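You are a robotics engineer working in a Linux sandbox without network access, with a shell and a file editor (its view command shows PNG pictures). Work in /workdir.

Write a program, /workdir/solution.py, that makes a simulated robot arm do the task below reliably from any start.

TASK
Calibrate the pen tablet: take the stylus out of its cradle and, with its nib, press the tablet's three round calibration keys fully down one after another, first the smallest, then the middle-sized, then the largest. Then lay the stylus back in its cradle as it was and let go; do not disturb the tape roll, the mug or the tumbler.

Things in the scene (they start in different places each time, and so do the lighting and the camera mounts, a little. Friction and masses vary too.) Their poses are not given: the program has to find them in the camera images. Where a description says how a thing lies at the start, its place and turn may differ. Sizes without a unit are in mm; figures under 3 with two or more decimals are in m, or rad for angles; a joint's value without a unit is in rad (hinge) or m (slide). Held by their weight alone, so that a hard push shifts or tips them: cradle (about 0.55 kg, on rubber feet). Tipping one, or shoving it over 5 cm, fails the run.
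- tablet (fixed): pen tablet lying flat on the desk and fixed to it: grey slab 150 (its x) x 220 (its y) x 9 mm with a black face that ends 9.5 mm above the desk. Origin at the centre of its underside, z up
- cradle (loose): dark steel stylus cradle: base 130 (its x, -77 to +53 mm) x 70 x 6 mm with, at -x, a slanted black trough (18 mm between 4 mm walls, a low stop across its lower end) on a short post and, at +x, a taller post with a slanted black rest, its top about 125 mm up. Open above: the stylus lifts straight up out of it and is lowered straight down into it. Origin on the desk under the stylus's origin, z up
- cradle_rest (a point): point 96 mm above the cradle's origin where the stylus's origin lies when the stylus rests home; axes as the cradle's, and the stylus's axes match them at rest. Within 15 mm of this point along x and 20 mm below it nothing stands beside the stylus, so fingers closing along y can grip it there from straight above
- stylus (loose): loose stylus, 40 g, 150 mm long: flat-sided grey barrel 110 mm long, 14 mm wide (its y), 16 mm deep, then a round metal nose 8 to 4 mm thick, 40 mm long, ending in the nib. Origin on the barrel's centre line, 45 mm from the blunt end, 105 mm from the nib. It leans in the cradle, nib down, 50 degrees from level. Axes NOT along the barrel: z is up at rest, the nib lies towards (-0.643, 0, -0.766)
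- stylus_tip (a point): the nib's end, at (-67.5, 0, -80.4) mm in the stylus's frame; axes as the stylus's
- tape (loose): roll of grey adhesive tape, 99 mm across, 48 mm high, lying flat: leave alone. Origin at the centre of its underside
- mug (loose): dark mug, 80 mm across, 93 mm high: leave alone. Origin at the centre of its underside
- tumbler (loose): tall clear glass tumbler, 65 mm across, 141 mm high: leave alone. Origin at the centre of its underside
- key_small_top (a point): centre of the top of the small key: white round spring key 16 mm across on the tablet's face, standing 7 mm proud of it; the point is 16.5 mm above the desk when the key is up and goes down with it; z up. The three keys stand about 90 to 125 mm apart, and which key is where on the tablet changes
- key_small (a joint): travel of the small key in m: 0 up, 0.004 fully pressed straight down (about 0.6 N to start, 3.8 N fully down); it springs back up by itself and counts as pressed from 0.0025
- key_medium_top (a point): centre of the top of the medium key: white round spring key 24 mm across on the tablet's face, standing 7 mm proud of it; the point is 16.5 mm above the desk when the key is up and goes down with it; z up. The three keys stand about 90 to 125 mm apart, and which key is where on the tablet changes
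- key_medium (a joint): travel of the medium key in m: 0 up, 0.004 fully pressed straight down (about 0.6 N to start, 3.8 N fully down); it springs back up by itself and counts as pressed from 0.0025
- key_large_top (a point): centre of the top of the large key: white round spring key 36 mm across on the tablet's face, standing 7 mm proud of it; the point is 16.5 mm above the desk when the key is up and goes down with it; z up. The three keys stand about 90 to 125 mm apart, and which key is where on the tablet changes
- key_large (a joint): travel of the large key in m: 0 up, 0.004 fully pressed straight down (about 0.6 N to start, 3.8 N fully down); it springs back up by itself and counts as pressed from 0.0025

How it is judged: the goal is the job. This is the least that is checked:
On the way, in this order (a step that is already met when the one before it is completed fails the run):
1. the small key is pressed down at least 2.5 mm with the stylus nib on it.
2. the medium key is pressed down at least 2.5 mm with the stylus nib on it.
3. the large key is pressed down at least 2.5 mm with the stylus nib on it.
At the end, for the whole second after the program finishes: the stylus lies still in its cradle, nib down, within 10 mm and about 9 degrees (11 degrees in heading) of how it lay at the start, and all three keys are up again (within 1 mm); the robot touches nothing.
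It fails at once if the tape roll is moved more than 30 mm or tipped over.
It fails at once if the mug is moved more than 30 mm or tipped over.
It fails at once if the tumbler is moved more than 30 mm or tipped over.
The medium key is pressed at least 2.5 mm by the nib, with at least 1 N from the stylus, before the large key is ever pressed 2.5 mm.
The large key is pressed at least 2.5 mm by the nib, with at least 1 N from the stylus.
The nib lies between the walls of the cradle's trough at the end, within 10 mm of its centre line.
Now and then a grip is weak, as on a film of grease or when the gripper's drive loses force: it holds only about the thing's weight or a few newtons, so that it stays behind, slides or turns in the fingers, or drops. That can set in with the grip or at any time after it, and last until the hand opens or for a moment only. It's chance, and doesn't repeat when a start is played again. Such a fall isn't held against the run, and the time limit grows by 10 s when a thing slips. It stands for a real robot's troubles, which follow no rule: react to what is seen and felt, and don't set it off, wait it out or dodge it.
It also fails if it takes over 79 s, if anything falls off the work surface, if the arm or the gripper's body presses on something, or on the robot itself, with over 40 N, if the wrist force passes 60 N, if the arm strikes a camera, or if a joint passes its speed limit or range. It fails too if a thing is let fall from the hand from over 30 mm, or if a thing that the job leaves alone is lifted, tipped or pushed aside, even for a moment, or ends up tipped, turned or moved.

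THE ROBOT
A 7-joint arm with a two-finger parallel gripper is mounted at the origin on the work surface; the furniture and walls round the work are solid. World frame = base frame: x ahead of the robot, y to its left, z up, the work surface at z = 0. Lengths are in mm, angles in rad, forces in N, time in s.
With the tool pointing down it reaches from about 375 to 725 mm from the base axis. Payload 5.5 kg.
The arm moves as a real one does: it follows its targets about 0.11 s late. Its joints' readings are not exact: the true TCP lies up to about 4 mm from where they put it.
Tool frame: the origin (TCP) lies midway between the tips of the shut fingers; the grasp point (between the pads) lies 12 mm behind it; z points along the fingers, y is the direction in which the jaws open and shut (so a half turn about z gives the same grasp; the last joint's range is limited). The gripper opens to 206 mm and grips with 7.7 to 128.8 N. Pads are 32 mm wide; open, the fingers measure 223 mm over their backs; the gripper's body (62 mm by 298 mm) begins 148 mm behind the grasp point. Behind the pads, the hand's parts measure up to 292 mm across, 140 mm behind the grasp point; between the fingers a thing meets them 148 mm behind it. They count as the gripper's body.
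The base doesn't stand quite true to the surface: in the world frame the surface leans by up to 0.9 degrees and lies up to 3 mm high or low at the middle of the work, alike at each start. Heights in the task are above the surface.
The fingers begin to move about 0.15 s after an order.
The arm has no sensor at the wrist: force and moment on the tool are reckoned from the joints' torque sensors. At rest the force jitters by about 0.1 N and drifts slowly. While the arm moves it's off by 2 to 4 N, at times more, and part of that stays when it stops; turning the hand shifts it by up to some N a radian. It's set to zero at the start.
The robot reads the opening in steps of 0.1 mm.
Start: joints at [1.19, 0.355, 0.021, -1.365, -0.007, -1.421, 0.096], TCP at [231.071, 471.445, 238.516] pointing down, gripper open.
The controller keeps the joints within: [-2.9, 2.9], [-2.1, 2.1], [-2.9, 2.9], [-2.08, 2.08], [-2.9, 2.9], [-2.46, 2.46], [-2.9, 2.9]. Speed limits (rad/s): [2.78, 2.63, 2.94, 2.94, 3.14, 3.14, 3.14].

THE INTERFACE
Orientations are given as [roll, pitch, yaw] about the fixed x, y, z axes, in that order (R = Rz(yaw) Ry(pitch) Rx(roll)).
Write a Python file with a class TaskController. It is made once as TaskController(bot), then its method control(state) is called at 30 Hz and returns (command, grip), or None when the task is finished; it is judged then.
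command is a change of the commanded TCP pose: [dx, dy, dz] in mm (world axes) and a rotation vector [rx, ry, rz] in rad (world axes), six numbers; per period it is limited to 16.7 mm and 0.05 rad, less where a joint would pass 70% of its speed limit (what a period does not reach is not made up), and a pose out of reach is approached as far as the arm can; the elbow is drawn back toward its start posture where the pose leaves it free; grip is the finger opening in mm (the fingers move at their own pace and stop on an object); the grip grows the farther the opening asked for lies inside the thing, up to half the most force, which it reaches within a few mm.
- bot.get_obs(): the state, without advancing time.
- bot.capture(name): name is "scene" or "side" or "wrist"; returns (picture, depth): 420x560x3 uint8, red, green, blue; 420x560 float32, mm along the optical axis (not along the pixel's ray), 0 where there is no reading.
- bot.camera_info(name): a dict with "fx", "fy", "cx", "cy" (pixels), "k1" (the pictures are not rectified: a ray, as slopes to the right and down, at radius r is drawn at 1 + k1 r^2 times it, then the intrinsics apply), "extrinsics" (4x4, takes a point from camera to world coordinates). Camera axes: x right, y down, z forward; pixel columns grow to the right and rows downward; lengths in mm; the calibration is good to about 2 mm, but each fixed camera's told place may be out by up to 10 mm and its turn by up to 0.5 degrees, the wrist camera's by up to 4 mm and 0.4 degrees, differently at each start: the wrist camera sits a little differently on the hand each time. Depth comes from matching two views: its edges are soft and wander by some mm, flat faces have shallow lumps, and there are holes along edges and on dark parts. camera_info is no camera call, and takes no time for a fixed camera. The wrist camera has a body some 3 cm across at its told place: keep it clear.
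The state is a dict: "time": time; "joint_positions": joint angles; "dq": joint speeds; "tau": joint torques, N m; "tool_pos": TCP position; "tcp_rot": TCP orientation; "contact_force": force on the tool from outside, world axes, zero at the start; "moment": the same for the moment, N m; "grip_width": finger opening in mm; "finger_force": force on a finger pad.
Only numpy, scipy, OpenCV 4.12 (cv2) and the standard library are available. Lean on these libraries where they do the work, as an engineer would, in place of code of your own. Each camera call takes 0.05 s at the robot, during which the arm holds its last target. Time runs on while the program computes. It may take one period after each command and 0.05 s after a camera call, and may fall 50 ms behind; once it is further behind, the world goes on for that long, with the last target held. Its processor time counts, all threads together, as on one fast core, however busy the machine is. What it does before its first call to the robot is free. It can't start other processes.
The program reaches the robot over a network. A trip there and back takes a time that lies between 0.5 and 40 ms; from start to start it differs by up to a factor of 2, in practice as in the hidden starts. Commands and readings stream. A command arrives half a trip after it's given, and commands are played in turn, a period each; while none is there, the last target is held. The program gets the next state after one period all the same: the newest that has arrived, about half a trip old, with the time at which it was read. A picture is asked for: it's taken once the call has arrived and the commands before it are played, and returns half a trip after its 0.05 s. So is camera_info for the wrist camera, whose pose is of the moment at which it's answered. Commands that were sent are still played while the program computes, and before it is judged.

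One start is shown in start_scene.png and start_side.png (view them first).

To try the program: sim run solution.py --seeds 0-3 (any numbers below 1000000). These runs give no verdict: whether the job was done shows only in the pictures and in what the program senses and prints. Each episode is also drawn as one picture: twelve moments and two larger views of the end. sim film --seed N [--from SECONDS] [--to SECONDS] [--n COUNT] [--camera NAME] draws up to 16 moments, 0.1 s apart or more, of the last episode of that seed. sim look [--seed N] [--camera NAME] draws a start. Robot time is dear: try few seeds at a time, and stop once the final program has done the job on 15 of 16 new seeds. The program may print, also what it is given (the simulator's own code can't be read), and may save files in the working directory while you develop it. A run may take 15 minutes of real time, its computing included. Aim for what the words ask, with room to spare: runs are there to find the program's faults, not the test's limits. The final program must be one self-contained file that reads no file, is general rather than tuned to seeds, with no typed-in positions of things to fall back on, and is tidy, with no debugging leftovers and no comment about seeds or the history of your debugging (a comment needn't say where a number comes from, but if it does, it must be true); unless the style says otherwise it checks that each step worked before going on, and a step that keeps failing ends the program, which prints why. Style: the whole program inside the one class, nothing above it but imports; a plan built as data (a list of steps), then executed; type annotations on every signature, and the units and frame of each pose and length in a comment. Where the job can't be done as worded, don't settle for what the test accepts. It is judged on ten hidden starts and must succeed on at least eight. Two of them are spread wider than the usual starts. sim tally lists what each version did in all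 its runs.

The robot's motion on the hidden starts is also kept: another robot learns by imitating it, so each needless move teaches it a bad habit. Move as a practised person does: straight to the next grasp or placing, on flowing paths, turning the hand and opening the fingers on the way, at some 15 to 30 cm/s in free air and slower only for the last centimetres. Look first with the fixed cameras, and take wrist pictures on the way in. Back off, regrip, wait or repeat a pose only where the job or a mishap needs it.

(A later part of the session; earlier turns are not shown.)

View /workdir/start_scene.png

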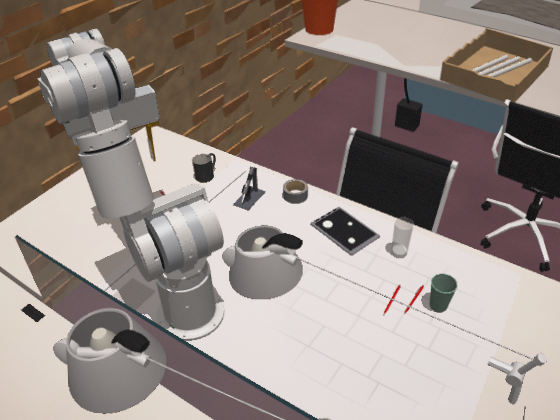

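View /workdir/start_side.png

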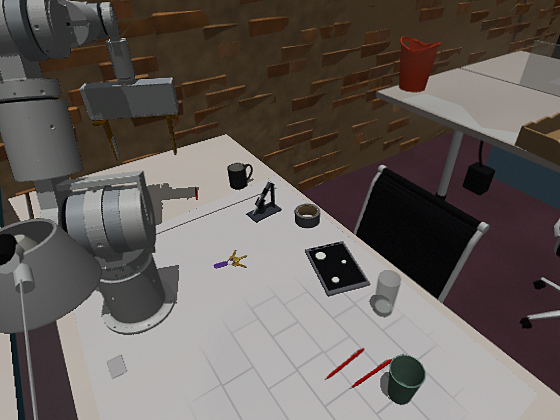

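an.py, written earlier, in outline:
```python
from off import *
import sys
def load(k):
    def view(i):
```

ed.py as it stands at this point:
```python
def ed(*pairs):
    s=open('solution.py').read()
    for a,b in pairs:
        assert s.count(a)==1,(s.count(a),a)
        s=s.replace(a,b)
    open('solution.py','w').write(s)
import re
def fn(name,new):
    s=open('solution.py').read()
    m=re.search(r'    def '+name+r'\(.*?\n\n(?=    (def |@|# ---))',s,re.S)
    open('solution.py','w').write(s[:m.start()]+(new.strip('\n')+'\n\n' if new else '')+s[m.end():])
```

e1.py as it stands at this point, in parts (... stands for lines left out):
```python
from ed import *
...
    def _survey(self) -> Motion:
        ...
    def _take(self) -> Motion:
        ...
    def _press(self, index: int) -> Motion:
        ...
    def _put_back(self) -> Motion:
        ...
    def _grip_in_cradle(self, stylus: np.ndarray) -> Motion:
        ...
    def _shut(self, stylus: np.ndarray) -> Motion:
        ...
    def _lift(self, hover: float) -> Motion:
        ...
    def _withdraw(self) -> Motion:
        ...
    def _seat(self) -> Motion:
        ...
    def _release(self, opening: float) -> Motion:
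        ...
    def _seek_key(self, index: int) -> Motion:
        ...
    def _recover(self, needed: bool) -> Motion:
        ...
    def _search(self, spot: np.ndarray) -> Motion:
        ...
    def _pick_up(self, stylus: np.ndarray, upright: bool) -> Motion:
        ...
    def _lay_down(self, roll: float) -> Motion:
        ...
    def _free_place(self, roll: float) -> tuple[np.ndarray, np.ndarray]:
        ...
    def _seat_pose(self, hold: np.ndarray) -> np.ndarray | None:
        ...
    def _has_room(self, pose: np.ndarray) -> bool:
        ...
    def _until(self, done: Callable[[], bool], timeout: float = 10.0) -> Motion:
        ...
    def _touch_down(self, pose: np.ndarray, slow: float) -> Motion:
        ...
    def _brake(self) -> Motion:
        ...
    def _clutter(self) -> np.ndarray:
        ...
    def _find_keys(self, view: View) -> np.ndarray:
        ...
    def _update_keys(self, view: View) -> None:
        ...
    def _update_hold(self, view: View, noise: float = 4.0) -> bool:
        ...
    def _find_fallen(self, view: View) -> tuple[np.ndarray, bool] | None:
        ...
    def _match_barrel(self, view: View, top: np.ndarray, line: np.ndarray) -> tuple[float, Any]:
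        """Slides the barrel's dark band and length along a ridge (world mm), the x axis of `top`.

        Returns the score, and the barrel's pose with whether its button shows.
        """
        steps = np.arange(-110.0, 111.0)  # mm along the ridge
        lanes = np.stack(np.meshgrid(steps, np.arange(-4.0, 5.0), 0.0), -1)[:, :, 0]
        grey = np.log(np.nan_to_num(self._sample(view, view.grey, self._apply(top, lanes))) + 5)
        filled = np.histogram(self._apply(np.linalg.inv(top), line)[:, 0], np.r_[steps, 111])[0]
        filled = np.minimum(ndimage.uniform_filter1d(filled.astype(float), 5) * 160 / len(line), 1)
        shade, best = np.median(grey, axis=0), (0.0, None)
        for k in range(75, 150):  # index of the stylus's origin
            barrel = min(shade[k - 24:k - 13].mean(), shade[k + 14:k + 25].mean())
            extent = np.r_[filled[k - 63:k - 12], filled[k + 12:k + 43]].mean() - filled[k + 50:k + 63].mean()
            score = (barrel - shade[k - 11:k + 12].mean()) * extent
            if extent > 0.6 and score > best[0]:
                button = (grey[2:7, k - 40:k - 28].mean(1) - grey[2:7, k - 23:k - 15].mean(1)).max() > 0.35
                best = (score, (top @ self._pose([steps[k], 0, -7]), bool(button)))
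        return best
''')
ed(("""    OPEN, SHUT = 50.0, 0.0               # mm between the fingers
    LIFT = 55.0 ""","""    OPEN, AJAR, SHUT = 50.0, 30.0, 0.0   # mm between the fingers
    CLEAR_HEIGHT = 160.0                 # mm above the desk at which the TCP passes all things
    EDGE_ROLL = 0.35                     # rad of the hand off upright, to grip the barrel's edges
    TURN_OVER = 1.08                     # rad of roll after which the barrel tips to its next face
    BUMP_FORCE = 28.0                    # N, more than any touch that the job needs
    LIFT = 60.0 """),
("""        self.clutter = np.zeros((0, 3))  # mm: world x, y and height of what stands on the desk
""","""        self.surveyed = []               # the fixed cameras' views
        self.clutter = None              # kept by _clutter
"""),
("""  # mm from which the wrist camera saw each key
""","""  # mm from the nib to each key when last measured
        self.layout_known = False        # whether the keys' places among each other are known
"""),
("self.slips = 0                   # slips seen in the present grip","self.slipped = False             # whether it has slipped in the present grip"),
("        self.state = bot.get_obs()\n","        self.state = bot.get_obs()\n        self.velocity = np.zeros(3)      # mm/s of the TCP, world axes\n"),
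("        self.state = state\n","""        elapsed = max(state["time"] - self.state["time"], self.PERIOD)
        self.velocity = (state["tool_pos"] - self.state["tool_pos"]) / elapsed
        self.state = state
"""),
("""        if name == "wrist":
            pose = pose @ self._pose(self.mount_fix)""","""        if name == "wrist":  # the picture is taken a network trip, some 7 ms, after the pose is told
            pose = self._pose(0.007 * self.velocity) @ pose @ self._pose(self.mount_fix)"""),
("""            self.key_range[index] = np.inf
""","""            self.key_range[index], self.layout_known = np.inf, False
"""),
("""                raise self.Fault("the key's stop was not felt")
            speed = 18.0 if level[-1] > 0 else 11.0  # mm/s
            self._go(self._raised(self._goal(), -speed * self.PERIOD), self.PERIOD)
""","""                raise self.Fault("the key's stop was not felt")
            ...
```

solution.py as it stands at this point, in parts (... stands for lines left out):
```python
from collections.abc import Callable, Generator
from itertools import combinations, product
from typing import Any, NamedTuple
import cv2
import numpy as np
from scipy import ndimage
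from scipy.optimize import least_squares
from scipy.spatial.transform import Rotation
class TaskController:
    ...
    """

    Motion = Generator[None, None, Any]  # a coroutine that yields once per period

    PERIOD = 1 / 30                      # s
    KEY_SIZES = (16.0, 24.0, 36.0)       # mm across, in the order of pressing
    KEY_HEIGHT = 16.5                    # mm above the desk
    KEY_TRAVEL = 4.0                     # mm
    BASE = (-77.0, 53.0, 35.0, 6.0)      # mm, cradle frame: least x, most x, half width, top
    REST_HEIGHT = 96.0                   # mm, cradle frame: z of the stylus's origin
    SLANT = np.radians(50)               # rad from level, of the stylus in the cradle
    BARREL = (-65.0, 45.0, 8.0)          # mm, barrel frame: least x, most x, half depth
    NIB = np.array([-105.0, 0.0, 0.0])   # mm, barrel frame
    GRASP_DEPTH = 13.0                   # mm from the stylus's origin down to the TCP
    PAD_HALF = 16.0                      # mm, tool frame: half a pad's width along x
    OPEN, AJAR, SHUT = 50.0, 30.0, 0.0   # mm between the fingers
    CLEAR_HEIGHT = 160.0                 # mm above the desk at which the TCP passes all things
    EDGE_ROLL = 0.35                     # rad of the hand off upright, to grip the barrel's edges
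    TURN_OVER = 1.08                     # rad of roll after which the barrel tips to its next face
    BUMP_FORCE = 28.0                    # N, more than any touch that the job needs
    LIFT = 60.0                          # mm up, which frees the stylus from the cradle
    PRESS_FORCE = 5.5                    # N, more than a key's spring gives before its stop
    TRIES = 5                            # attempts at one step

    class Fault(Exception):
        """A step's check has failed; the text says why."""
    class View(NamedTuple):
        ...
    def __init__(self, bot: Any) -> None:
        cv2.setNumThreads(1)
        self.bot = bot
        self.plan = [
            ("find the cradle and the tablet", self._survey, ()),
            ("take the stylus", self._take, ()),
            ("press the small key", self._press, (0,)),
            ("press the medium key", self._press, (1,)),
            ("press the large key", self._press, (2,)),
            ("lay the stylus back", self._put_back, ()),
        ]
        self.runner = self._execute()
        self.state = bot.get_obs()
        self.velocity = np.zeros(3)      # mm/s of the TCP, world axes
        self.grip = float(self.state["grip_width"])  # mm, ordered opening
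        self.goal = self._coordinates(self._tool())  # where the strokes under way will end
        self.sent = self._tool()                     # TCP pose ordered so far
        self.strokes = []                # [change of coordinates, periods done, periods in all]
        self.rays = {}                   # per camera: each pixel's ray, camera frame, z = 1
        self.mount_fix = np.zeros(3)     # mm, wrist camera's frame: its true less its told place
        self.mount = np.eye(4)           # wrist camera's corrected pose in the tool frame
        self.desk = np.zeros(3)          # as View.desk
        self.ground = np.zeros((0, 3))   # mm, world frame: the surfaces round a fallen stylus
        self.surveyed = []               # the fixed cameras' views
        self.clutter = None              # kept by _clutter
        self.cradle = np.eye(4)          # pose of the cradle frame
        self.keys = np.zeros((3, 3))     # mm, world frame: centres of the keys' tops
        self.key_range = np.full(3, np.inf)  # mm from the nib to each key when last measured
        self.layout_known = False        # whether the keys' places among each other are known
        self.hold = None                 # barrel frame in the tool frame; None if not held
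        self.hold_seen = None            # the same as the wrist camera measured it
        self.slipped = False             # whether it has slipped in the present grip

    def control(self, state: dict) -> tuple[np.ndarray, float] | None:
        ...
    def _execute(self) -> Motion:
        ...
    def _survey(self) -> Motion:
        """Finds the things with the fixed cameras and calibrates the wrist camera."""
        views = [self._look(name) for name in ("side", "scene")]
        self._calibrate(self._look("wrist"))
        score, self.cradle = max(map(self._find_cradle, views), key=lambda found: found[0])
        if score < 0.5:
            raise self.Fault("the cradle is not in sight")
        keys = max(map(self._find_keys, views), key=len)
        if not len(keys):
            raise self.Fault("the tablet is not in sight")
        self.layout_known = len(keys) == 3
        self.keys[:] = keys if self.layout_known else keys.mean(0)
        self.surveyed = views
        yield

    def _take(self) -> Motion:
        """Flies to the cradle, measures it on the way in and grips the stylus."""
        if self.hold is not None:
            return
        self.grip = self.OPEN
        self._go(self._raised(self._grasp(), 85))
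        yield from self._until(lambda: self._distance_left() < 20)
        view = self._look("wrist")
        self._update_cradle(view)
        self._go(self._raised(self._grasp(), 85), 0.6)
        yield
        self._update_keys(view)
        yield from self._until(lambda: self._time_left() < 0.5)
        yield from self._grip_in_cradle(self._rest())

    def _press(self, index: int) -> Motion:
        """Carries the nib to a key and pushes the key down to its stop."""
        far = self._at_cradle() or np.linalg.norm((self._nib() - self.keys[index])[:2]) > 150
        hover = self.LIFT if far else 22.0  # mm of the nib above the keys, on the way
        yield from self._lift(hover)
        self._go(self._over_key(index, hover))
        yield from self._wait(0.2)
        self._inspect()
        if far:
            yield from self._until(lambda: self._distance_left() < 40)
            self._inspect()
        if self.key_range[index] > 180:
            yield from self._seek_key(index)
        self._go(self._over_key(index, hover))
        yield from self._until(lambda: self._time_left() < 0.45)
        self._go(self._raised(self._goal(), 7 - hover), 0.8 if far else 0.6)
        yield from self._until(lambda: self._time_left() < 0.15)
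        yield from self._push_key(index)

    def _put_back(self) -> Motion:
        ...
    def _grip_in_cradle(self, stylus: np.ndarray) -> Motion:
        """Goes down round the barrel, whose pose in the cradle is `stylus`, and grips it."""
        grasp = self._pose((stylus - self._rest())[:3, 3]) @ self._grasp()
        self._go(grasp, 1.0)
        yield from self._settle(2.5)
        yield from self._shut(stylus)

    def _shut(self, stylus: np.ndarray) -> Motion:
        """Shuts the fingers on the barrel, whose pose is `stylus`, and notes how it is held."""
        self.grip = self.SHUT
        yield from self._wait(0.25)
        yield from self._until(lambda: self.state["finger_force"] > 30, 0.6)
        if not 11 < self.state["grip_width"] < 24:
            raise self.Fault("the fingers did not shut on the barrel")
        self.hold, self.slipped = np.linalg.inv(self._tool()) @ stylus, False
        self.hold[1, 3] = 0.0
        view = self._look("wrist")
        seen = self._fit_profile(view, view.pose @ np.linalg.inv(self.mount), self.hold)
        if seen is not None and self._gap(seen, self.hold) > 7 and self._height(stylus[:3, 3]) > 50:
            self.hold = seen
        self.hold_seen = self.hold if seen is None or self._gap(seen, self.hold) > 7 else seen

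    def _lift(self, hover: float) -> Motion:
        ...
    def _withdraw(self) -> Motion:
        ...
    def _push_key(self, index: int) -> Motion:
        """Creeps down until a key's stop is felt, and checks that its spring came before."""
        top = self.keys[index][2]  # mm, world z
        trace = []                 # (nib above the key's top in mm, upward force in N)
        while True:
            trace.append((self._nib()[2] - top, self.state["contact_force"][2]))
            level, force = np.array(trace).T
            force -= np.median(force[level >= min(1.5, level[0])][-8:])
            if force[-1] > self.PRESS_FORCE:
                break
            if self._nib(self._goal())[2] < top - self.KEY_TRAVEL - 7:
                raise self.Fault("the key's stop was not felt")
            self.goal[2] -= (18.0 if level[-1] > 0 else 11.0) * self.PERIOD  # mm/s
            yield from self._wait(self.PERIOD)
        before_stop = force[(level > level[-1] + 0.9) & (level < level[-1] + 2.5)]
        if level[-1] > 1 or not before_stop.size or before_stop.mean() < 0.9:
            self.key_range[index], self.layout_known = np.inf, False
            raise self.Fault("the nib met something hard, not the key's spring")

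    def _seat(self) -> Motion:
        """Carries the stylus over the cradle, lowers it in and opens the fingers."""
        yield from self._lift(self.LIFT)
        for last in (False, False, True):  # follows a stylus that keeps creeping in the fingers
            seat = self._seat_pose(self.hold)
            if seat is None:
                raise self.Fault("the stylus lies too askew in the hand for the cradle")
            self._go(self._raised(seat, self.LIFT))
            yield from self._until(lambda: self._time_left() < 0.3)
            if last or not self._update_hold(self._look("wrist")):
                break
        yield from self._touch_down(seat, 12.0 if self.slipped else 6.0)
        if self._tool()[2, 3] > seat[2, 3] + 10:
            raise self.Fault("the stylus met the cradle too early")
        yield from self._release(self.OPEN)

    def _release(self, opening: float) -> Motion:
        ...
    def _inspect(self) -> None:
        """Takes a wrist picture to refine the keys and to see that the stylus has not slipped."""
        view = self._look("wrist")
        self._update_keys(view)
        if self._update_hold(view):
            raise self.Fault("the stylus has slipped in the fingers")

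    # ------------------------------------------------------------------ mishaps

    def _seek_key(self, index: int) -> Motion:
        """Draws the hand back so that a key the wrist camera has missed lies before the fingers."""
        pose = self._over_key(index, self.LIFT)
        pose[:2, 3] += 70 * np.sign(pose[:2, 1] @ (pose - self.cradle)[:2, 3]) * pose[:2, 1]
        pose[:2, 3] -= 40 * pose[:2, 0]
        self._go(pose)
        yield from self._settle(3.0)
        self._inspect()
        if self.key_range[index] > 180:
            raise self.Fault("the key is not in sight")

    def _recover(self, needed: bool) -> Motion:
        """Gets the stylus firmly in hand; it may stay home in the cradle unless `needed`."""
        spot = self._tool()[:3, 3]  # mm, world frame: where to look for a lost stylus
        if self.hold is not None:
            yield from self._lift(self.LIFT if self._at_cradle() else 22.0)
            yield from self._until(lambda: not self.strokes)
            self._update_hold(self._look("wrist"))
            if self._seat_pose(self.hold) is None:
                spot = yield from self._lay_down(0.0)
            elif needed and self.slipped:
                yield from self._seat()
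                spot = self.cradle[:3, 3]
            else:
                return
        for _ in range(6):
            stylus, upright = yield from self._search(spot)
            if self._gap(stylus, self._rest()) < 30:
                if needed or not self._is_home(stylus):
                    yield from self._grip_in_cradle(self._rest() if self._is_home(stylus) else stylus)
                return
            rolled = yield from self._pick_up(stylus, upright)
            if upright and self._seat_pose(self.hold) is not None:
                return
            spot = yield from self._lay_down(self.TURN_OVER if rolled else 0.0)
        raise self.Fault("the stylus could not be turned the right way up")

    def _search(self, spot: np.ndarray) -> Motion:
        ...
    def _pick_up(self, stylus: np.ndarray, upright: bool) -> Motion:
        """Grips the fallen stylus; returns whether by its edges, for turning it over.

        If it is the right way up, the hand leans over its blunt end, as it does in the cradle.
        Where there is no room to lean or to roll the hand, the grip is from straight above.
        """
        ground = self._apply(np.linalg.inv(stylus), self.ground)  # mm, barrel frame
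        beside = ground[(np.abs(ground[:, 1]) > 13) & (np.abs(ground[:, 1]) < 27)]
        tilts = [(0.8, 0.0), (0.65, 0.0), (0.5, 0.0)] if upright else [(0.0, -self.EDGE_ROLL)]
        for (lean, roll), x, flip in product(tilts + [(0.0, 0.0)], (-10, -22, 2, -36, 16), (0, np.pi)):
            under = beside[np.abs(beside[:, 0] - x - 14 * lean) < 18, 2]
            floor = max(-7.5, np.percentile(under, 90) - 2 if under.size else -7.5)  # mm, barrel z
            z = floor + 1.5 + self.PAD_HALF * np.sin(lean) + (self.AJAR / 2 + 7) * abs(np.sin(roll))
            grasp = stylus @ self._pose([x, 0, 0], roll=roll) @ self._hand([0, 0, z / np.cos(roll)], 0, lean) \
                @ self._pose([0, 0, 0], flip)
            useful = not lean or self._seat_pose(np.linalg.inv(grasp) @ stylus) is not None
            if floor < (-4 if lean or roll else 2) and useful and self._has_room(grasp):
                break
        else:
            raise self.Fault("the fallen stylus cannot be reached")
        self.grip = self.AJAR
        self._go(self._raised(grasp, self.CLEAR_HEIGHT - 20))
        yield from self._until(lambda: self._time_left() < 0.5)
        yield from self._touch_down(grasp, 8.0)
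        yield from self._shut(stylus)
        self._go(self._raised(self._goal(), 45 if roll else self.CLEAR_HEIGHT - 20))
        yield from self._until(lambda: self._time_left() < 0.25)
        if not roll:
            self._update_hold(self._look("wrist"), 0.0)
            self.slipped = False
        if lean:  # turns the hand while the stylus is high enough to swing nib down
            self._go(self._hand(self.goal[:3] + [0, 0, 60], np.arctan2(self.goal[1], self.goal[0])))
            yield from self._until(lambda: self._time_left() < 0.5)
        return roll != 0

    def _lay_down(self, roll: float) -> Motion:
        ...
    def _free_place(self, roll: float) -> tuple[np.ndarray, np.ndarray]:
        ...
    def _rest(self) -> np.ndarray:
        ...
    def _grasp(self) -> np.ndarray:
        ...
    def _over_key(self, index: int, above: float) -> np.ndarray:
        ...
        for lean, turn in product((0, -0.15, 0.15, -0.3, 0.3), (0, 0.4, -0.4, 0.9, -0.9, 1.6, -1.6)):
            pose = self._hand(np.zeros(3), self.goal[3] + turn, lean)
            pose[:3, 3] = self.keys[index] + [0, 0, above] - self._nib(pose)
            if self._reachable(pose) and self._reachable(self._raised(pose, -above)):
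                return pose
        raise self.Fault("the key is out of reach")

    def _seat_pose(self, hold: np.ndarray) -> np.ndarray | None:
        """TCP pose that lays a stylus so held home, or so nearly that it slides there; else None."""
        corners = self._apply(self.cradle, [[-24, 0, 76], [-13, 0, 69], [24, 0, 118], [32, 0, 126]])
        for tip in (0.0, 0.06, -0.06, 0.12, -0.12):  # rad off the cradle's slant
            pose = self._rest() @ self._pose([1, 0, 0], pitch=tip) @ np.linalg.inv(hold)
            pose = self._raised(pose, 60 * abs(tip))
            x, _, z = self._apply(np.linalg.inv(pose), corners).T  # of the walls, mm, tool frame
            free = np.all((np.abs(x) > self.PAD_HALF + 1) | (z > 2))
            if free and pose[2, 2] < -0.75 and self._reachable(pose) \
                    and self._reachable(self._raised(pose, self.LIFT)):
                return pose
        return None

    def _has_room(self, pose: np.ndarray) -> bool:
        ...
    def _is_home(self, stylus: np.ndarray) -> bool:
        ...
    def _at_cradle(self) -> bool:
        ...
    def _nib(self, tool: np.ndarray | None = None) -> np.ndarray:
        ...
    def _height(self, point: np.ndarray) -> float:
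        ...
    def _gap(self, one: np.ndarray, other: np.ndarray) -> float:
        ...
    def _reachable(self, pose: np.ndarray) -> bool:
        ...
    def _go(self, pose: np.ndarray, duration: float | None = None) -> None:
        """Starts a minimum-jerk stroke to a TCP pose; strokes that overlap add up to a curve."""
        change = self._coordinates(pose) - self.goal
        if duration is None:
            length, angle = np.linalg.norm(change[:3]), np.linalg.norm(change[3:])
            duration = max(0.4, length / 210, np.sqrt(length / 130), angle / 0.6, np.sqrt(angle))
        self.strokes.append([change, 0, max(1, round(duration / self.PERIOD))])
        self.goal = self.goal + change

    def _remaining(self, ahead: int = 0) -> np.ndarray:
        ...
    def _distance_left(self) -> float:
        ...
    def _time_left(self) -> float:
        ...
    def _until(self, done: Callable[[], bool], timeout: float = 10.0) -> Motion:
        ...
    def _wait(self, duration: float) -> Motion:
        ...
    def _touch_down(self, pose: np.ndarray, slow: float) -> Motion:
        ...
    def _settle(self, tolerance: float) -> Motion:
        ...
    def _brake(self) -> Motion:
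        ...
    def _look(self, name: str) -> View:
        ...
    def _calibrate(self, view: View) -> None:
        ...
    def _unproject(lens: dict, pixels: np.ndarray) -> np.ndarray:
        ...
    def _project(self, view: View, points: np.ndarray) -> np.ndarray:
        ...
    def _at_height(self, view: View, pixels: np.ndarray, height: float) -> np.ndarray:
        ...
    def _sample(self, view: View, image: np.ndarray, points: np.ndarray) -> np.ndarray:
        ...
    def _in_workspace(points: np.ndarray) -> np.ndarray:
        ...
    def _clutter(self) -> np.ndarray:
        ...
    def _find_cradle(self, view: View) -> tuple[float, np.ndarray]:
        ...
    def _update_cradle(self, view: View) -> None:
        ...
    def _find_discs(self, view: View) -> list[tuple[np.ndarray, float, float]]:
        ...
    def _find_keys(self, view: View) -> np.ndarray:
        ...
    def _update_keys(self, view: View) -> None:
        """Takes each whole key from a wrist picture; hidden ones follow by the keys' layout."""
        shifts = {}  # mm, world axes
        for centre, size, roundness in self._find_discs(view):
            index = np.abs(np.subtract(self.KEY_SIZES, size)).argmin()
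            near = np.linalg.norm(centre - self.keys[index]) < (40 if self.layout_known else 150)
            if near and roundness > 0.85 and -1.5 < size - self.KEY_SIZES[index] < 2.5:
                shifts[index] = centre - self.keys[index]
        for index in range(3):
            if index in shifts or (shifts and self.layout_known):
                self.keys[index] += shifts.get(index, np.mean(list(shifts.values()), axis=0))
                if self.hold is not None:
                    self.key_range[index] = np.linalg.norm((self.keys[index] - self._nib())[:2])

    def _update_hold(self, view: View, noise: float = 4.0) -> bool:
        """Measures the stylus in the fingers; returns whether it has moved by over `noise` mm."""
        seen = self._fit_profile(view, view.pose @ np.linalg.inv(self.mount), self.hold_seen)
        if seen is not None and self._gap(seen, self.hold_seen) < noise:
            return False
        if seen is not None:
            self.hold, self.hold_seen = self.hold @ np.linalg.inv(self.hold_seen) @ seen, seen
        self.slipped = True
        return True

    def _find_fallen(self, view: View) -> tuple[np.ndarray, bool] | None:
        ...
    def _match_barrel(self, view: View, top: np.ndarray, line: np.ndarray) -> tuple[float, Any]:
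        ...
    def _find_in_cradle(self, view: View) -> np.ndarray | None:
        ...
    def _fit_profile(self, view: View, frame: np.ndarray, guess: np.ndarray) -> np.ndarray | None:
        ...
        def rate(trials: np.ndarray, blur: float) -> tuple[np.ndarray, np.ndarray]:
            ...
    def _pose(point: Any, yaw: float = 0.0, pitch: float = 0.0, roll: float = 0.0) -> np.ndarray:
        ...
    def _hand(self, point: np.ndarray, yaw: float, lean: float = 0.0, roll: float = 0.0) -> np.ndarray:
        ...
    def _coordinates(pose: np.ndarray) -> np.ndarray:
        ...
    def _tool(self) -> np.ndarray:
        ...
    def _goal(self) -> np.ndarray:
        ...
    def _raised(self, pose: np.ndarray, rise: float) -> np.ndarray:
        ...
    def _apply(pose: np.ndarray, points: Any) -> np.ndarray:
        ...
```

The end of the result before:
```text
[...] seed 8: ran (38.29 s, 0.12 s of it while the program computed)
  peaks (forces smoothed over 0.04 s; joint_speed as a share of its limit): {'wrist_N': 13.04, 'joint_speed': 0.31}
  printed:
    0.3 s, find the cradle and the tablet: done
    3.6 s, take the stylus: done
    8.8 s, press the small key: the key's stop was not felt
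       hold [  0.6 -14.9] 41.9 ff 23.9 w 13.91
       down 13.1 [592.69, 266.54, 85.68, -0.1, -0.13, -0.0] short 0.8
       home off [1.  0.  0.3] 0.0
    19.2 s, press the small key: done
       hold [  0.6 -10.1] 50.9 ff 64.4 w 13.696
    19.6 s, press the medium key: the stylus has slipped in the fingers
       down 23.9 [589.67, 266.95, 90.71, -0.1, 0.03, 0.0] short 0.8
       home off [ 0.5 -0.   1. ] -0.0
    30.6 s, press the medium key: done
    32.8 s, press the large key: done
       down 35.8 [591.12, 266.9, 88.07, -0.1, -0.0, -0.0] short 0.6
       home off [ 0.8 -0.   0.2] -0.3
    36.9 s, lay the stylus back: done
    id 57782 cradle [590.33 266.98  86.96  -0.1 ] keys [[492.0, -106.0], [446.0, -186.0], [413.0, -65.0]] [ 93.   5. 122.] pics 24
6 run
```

```bash
cd /workdir; python3 an.py 59240 65041 57782 62328| cut -c1-260; cp a.png b.png; cat > v8.py <<'E'
from an import *
t=[]
for k in ('59240','65041','57782'):
    log,pics,c,view=load(k); t.append(np.hstack([pics[i]['rgb'][:330,:,::-1] for i in (3,5,6)])); print([np.r_[d[0],d[1:]] for d in c._find_discs(view(6))],c.keys)
cv2.imwrite('a.png',np.vstack(t))
log,*_=load('57782'); plot(log,0,25,'c.png')
E
python3 v8.py
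```

View /workdir/a.png

View /workdir/c.png

```text
59240 [1.36 2.08 0.  ]
3 2.25 0.067 [559.98 214.92  81.8  -12.81] None None [array([ 542.9, -122.4,   12.3,   24.3])]
4 3.82 0.067 [561.32 213.24  82.18 -12.93] [  0.29 -14.57  49.24] [  0.69 -16.54  48.95] []
5 4.52 0.067 [560.99 213.83  81.5  -12.93] [  0.29 -14.57  49.24] [  1.04 -16.57  48.95] []
6 6.02 0.067 - [  0.29 -14.57  49.24] [  0.85 -16.39  49.81] []
7 6.88 0.067 - [  0.29 -14.57  49.24] [  1.02 -16.92  48.95] [array([ 569.5, -207.5,   12.8,   16.1]), array([ 542.5, -119.5,   14.5,   24.4])]
8 9.38 0.067 - [  0.29 -14.57  49.24] [  1.04 -16.57  48.95] []
9 11.62 0.067 - [  0.29 -14.57  49.24] [  0.66 -16.9   48.95] [array([ 569.2, -208.9,   12.3,   15.9])]
10 15.62 0.067 [561.11 212.48  82.16 -13.18] [  0.29 -14.57  49.24] [  0.84 -16.73  49.24] [array([ 542.3, -124.6,   12.5,   24.3])]
11 18.02 0.067 [561.46 213.77  82.09 -12.78] None None [array([ 542.6, -123.5,   12.5,   24.4])]
 end [0.76 0.99 0.57]
65041 [ 0.5  -0.42  0.  ]
3 1.94 0.067 [500.27 261.21  90.12  -6.89] None None [array([543.5, -46.6,  20.4,  36.4])]
4 3.51 0.067 [501.87 259.74  89.78  -6.68] [  0.3  -14.69  49.32] [  1.17 -14.93  49.04] []
5 4.21 0.067 [501.29 260.08  89.39  -6.89] [  0.3  -14.69  49.32] [  1.31 -15.47  49.04] [array([543.2, -47.9,  19.6,  36.2])]
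6 5.74 0.067 - [  0.3  -14.69  49.32] [  0.98 -15.09  48.75] []
7 6.61 0.075 - [  0.3  -14.69  49.32] [  1.14 -15.29  49.61] [array([ 595.2, -156.3,   20.5,   16. ]), array([626. , -84.8,  21.3,  24.2]), array([544.8, -46.5,  22.9,  36.4])]
8 9.12 0.075 - [  0.3  -14.69  49.32] [  1.14 -15.29  49.32] [array([625.9, -85.9,  20.1,  23.9])]
9 11.16 0.067 - [  0.3  -14.69  49.32] [  1.33 -15.13  49.61] []
10 14.49 0.067 [501.86 258.29  90.03  -6.89] [  0.3  -14.69  49.32] [  0.98 -15.1   49.61] [array([625.1, -87.9,  18.9,  24.3]), array([543.8, -49.6,  20.2,  36.2])]
11 16.86 0.067 [501.94 260.23  90.    -6.86] None None [array([543.4, -47.8,  20.3,  36.2])]
 end [ 0.25  0.5  -0.29]
57782 [ 1.96 -0.87  0.  ]
3 2.03 0.067 [589.48 267.61  86.96  -5.75] None None [array([ 489.8, -107.8,   20.2,   16.7])]
4 3.6 0.067 [590.8  267.07  86.73  -5.66] [  0.41 -15.04  49.35] [  0.01 -15.72  49.07] []
5 4.3 0.067 [590.26 267.11  86.33  -5.6 ] [  0.41 -15.04  49.35] [  0.33 -16.1   49.35] []
6 5.57 0.067 [592.25 265.84  87.27  -5.13] [  0.41 -15.04  49.35] [  0.34 -16.1   49.07] []
7 6.43 0.067 - [  0.41 -15.04  49.35] [  0.16 -15.91  49.64] [array([ 492.2, -106. ,   18.2,   15.7])]
8 9.6 0.067 - [  0.41 -15.04  49.35] [  0.08 -15.42  41.62] []
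9 11.43 0.067 [588.97 265.8   86.58  -5.82] [  0.58 -14.86  41.91] [  0.64 -15.92  41.62] []
10 14.5 0.067 [590.42 267.2   87.34  -5.51] None None [array([457. , -10.8,  21.2,  15. ])]
11 15.93 0.067 [590.75 267.17  86.83  -5.86] [ -0.12 -12.36  49.2 ] [  0.37 -12.92  48.91] []
12 16.63 0.067 [589.97 267.2   86.16  -6.  ] [ -0.12 -12.36  49.2 ] [  0.55 -12.77  49.49] []
13 17.87 0.067 [592.07 266.03  87.27  -5.4 ] [ -0.12 -12.36  49.2 ] [  0.55 -12.77  49.49] []
14 19.63 0.067 - [ -0.12 -12.36  49.2 ] [  1.11 -10.7   50.63] []
15 20.33 0.067 - [  0.64 -10.13  50.92] [  0.92 -10.87  50.63] []
16 22.23 0.067 [590.27 266.39  86.96  -5.15] [  0.64 -10.13  50.92] [  0.8  -10.32  50.35] []
17 25.1 0.075 [590.41 267.18  86.95  -5.58] None None []
18 26.54 0.075 [590.86 267.01  86.81  -5.6 ] [ -0.13 -12.65  49.14] [  0.17 -13.38  49.42] []
19 27.25 0.075 [589.92 267.3   86.15  -6.06] [ -0.13 -12.65  49.14] [ -0.02 -13.55  49.14] []
20 28.86 0.075 - [ -0.13 -12.65  49.14] [ -0.18 -13.36  48.85] []
21 31.03 0.075 - [ -0.13 -12.65  49.14] [  0.01 -13.19  49.14] [array([ 491.9, -106.5,   17.1,   16.2])]
22 34.48 0.075 [589.91 266.15  86.84  -5.58] [ -0.13 -12.65  49.14] [  0.34 -13.57  48.85] [array([456.7, -12.2,  20.9,  14.8])]
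23 36.92 0.075 [590.15 267.37  87.01  -5.48] None None [array([429.4, -21. ,  21.5,  14. ])]
 end [0.75 0.25 0.29]
62328 [1.29 0.06 0.  ]
3 3.12 0.067 [ 552.8  -141.81   82.35  -13.48] None None [array([527.7,  77.4,  19.7,  16.6]), array([507.7, 189.8,  21.8,  24.9]), array([581.5, 149.5,  20.3,  36.8])]
4 4.69 0.075 [ 553.5  -143.24   82.79  -13.73] [  0.55 -14.53  49.33] [  0.58 -16.48  49.33] [array([529. ,  76.1,  20.1,  16.9]), array([583. , 148. ,  20.7,  37. ])]
5 5.4 0.067 [ 553.32 -143.03   81.98  -13.58] [  0.55 -14.53  49.33] [  0.56 -16.83  49.33] [array([528.6,  76.3,  19.4,  16.7]), array([582.5, 148.4,  20. ,  36.9])]
6 6.13 0.067 [ 552.56 -145.37   81.67  -13.94] [  0.55 -14.53  49.33] [  0.74 -16.67  49.62] [array([527.9,  72.4,  18.8,  16.9]), array([580.8, 147.1,  19.3,  33.2])]
7 8.27 0.075 [ 553.19 -143.28   80.85  -14.  ] [  0.55 -14.53  49.33] [  0.42 -16.29  49.33] [array([582. , 145.4,  18.2,  36.6])]
8 10.54 0.067 [ 553.14 -141.65   80.45  -13.74] [  0.55 -14.53  49.33] [  0.74 -16.67  49.62] [array([525.9,  73.2,  17.1,  14.5])]
9 13.64 0.067 [ 554.29 -141.63   82.48  -14.22] [  0.55 -14.53  49.33] [  0.58 -16.48  49.33] [array([528.9,  77.8,  19.9,  16.8]), array([582.9, 149.9,  20.4,  36.7])]
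10 16.01 0.075 [ 553.33 -142.63   82.41  -13.79] None None [array([528.6,  76.7,  19.8,  16.7]), array([508.7, 189. ,  21.9,  25.1]), array([582.5, 148.7,  20.4,  36.8])]
 end [0.76 0.99 0.57]
[] [[ 570.86 -211.16   10.8 ]
 [ 543.87 -123.24   12.11]
 [ 476.83 -222.98   11.32]]
[] [[ 593.56 -158.08   19.5 ]
 [ 624.76  -86.65   20.18]
 [ 543.3   -47.94   20.27]]
[] [[ 491.01 -108.6    20.01]
 [ 444.84 -188.67   19.93]
 [ 411.59  -67.21   20.58]]
```

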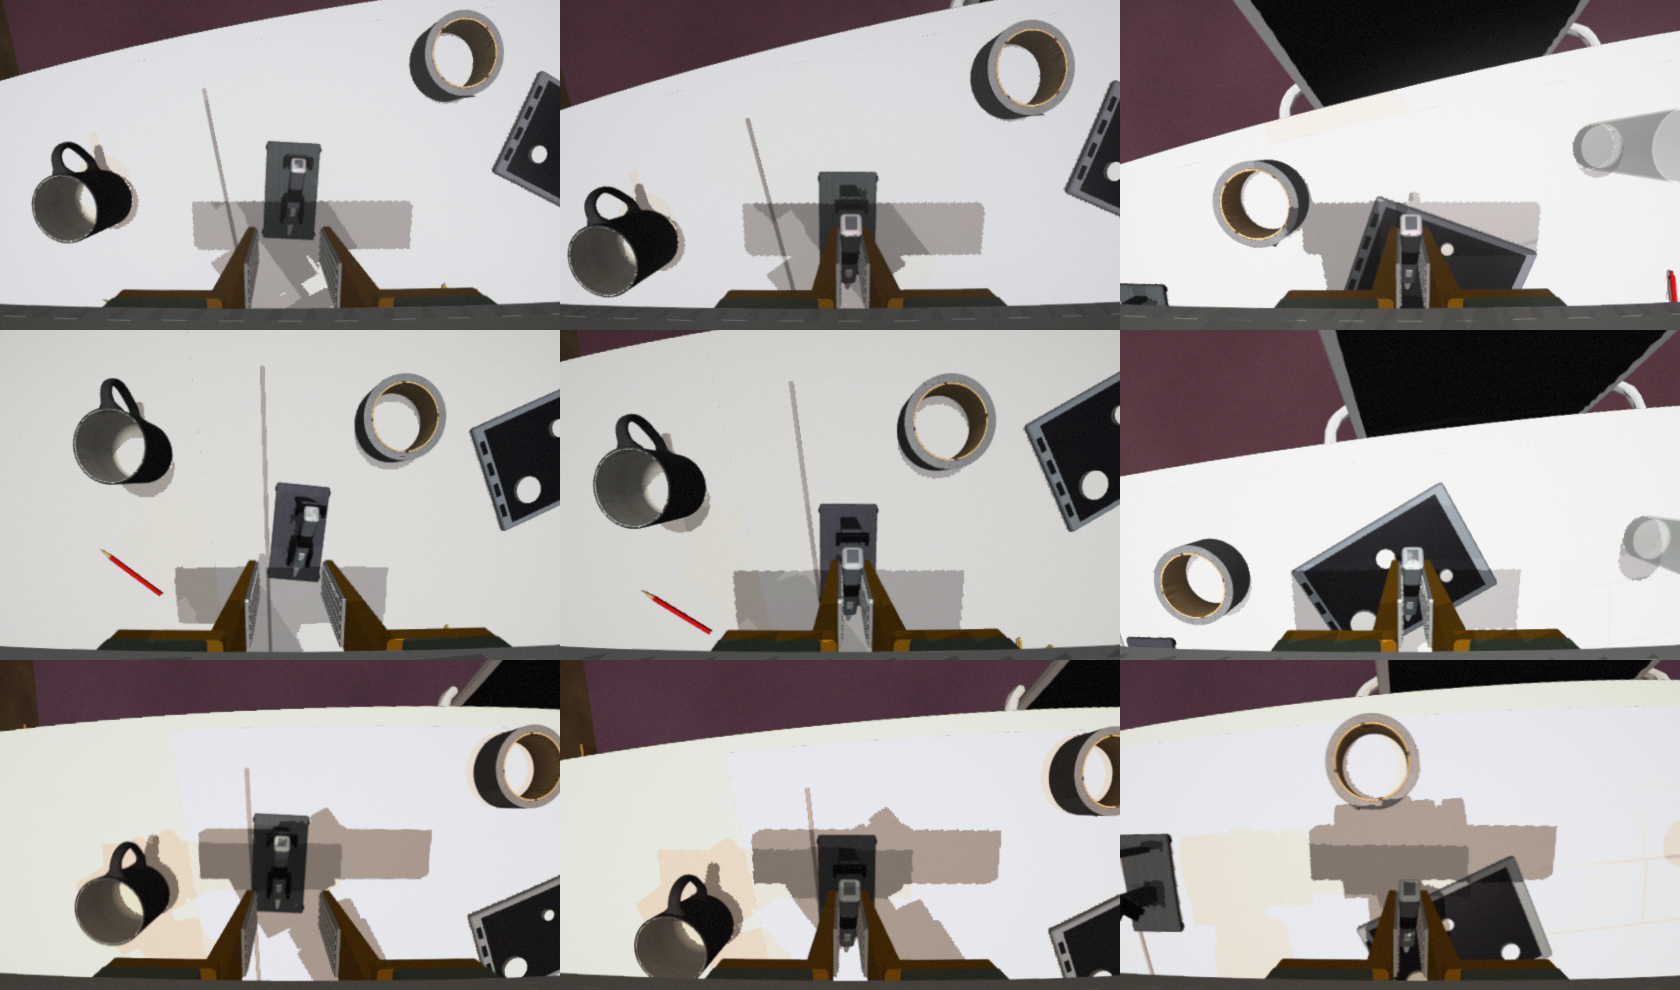

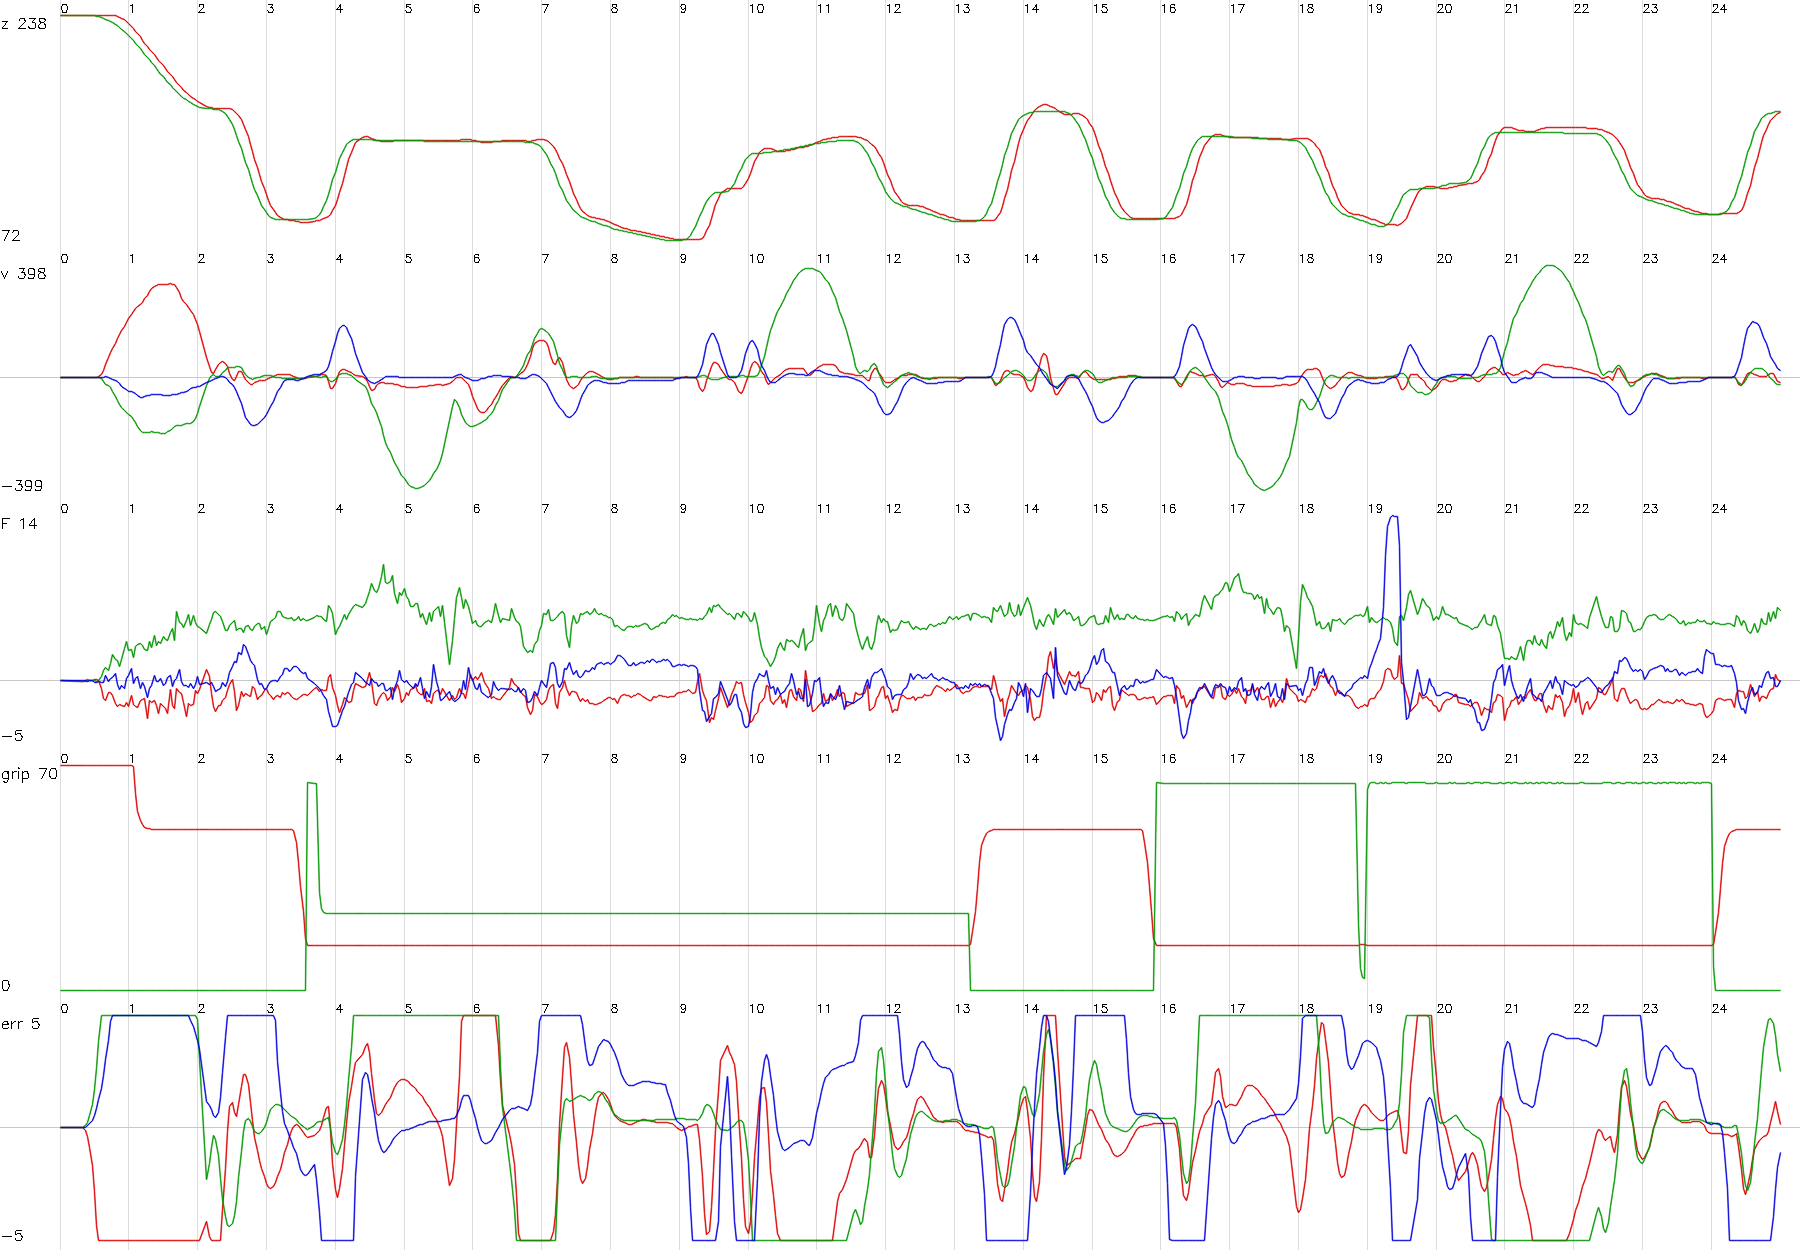

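```bash
cd /workdir; cat > e2.py <<'E'
from ed import *
ed(("""            yield from self._until(lambda: self._distance_left() < 40)
            self._inspect()
        if self.key_range[index] > 180:
            yield from self._seek_key""","""            last_look = self._last_look(index)
            yield from self._until(
                lambda: np.linalg.norm(self.state["tool_pos"] - self.goal[:3]) < last_look + 15)
            self._inspect()
        if self.key_range[index] > self.KEY_RANGE:
            yield from self._seek_key"""),
("self.key_range[index] > 180:","self.key_range[index] > self.KEY_RANGE:"),
("    KEY_TRAVEL = 4.0 ","    KEY_RANGE = 230.0                    # mm from the nib within which a key is measured well\n    KEY_TRAVEL = 4.0 "),
("""    def _seat_pose(""",'''    def _last_look(self, index: int) -> float:
        """How far in mm before the goal the hand will start to hide a key, or else all keys."""
        back = self.state["tool_pos"][:2] - self.goal[:2]
        back = np.r_[back / np.linalg.norm(back), 0]
        distances = np.arange(50.0, self.KEY_RANGE - 15, 10.0)
        x, y, z = self._apply(np.linalg.inv(self._goal() @ self.mount),  # mm, camera frame
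                              self.keys - distances[:, None, None] * back).T
        radius = np.array(self.KEY_SIZES)[:, None] / 2
        shows = (np.abs(x - 0.035 * z) - radius > 0.135 * z) & (y + radius < 0.2 * z)
        return next(iter(np.r_[distances[shows[index]], distances[shows.any(0)]]), 100.0)

    def _seat_pose('''),
("""            raise self.Fault("the stylus has slipped in the fingers")
""","""            raise self.Fault("the stylus has slipped in the fingers")
        if self.state["finger_force"] < self.FIRM_FORCE:
            raise self.Fault("the grip has gone weak")
"""),
("    BUMP_FORCE =","    FIRM_FORCE = 40.0                    # N on a pad, below which the shut grip counts as weak\n    BUMP_FORCE ="),
('self.state["finger_force"] > 30, 0.6','self.state["finger_force"] > self.FIRM_FORCE, 0.5'),
("self.slipped = False             # whether it has slipped in the present grip","self.slips = 0                   # signs of slipping in the present grip"),
("self.hold, self.slipped = np.linalg.inv(self._tool()) @ stylus, False","self.hold, self.slips = np.linalg.inv(self._tool()) @ stylus, 0"),
("12.0 if self.slipped else","12.0 if self.slips else"),
("            elif needed and self.slipped:","            elif needed and (self.slips > 1 or self.state[\"finger_force\"] < self.FIRM_FORCE):"),
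("            self.slipped = False\n","            self.slips = 0\n"),
("        self.slipped = True\n","        self.slips += 1\n"),
("""                raise self.Fault("the key's stop was not felt")""","""                self.slips += 1
                raise self.Fault("the key's stop was not felt")"""),
("self.key_range[index], self.layout_known = np.inf, False","self.key_range[index] = np.inf"),
("(shifts and self.layout_known)","(shifts and np.isfinite(self.key_range[index]))"),
("        self.surveyed = views\n","        self.key_range[:] = 1000.0 if self.layout_known else np.inf\n        self.surveyed = views\n"),
("self._go(grasp, 1.0)","self._go(grasp, 1.15)"),("length / 210","length / 190"),
("self._grasp(), 85), 0.6)","self._grasp(), 85), 0.55)"),
)
E
python3 e2.py
cat > inj.py <<'E'
    def inject(s,r):
        # test only: open the fingers briefly during the hop that follows the first press
        if s.hold is not None and not hasattr(s,'t0') and not s._at_cradle() and s.state['contact_force'][2]>8: s.t0=s.state['time']+DELAY
        if hasattr(s,'t0') and 0<s.state['time']-s.t0<DUR: return r[0],WID
        return r
E
(cat solution.py wrap.py inj.py; echo "DELAY,DUR,WID=0.3,0.5,18") > dev.py; sim run dev.py --seeds 4,7
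```

```text
seed 4: ran (44.5 s, 0.62 s of it while the program computed)
  peaks (forces smoothed over 0.04 s; joint_speed as a share of its limit): {'wrist_N': 57.17, 'joint_speed': 0.5}
  printed:
    0.4 s, find the cradle and the tablet: done
    3.9 s, take the stylus: done
    8.1 s, press the small key: done
    9.2 s, press the medium key: the stylus has left the fingers
       fallen 11.0 (array([ 670.6, -222.1,    6.4]), array([ 0.95, -0.31, -0.07]), True)
       down 13.6 [636.03, -210.83, 3.11, -0.32, 0.08, -0.0] short 0.9
       hold [33.  -5.8] -0.0 ff 64.3 w 13.696
       down 18.2 [490.15, 71.94, 1.57, -1.32, -0.0, -0.0] short 1.0
       fallen 19.9 (array([499.2,  38.1,   6.7]), array([ 0.26, -0.96,  0.  ]), False)
       down 22.1 [497.13, 47.91, 8.21, -1.3, -0.0, -0.35] short 0.9
    22.8 s, press the medium key: there is no room to lay the stylus down
       down 25.7 [500.19, 48.84, 7.65, -1.3, -0.0, -0.35] short 1.0
    26.0 s, press the medium key: the hand has run into something
    id 59240 cradle [560.96 214.14  81.64  -0.22] keys [[569.0, -211.0], [542.0, -123.0], [475.0, -222.0]] [ 86.  13. 126.] pics 14
       fallen 27.9 (array([501. ,  38.4,   6.7]), array([ 0.27, -0.96,  0.01]), True)
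       down 30.7 [498.28, 48.05, 12.1, -1.29, 0.79, -0.0] short 1.3
       hold [ 8.3 -4.2] 44.0 ff 64.3 w 13.589
    36.5 s, press the medium key: done
    38.6 s, press the large key: done
       down 42.1 [553.96, 215.76, 90.46, -0.22, -0.09, 0.01] short 0.7
       home off [1.8 0.  0.7] -0.3
    43.1 s, lay the stylus back: done
    id 59240 cradle [560.96 214.14  81.64  -0.22] keys [[569.0, -209.0], [542.0, -121.0], [474.0, -221.0]] [ 94.   4. 119.] pics 22
seed 7: ran (16.72 s, 0.31 s of it while the program computed)
  peaks (forces smoothed over 0.04 s; joint_speed as a share of its limit): {'wrist_N': 25.35, 'joint_speed': 0.36}
  printed:
    0.3 s, find the cradle and the tablet: done
    4.6 s, take the stylus: done
    7.7 s, press the small key: done
    8.7 s, press the medium key: the stylus has left the fingers
       fallen 10.5 (array([587.6, 175.5,  16.9]), array([ 0.89, -0.45,  0.01]), False)
       down 13.4 [579.1, 180.81, 19.36, -0.47, -0.01, -0.35] short 0.7
    13.9 s, press the medium key: the hand has run into something
    14.5 s, press the medium key: there is no room to lay the stylus down
    14.8 s, press the medium key: there is no room to lay the stylus down
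    15.1 s, press the medium key: there is no room to lay the stylus down
    Stopped: could not press the medium key in 5 tries
    id 80260 cradle [519.05 -45.66  82.78   0.23] keys [[480.0, 158.0], [490.0, 279.0], [557.0, 226.0]] [  4. 122. 106.] pics 13
seed 4 drawn, picture: /workdir/pics/film_20_4.png
seed 7 drawn, picture: /workdir/pics/film_20_7.png
2 run
```

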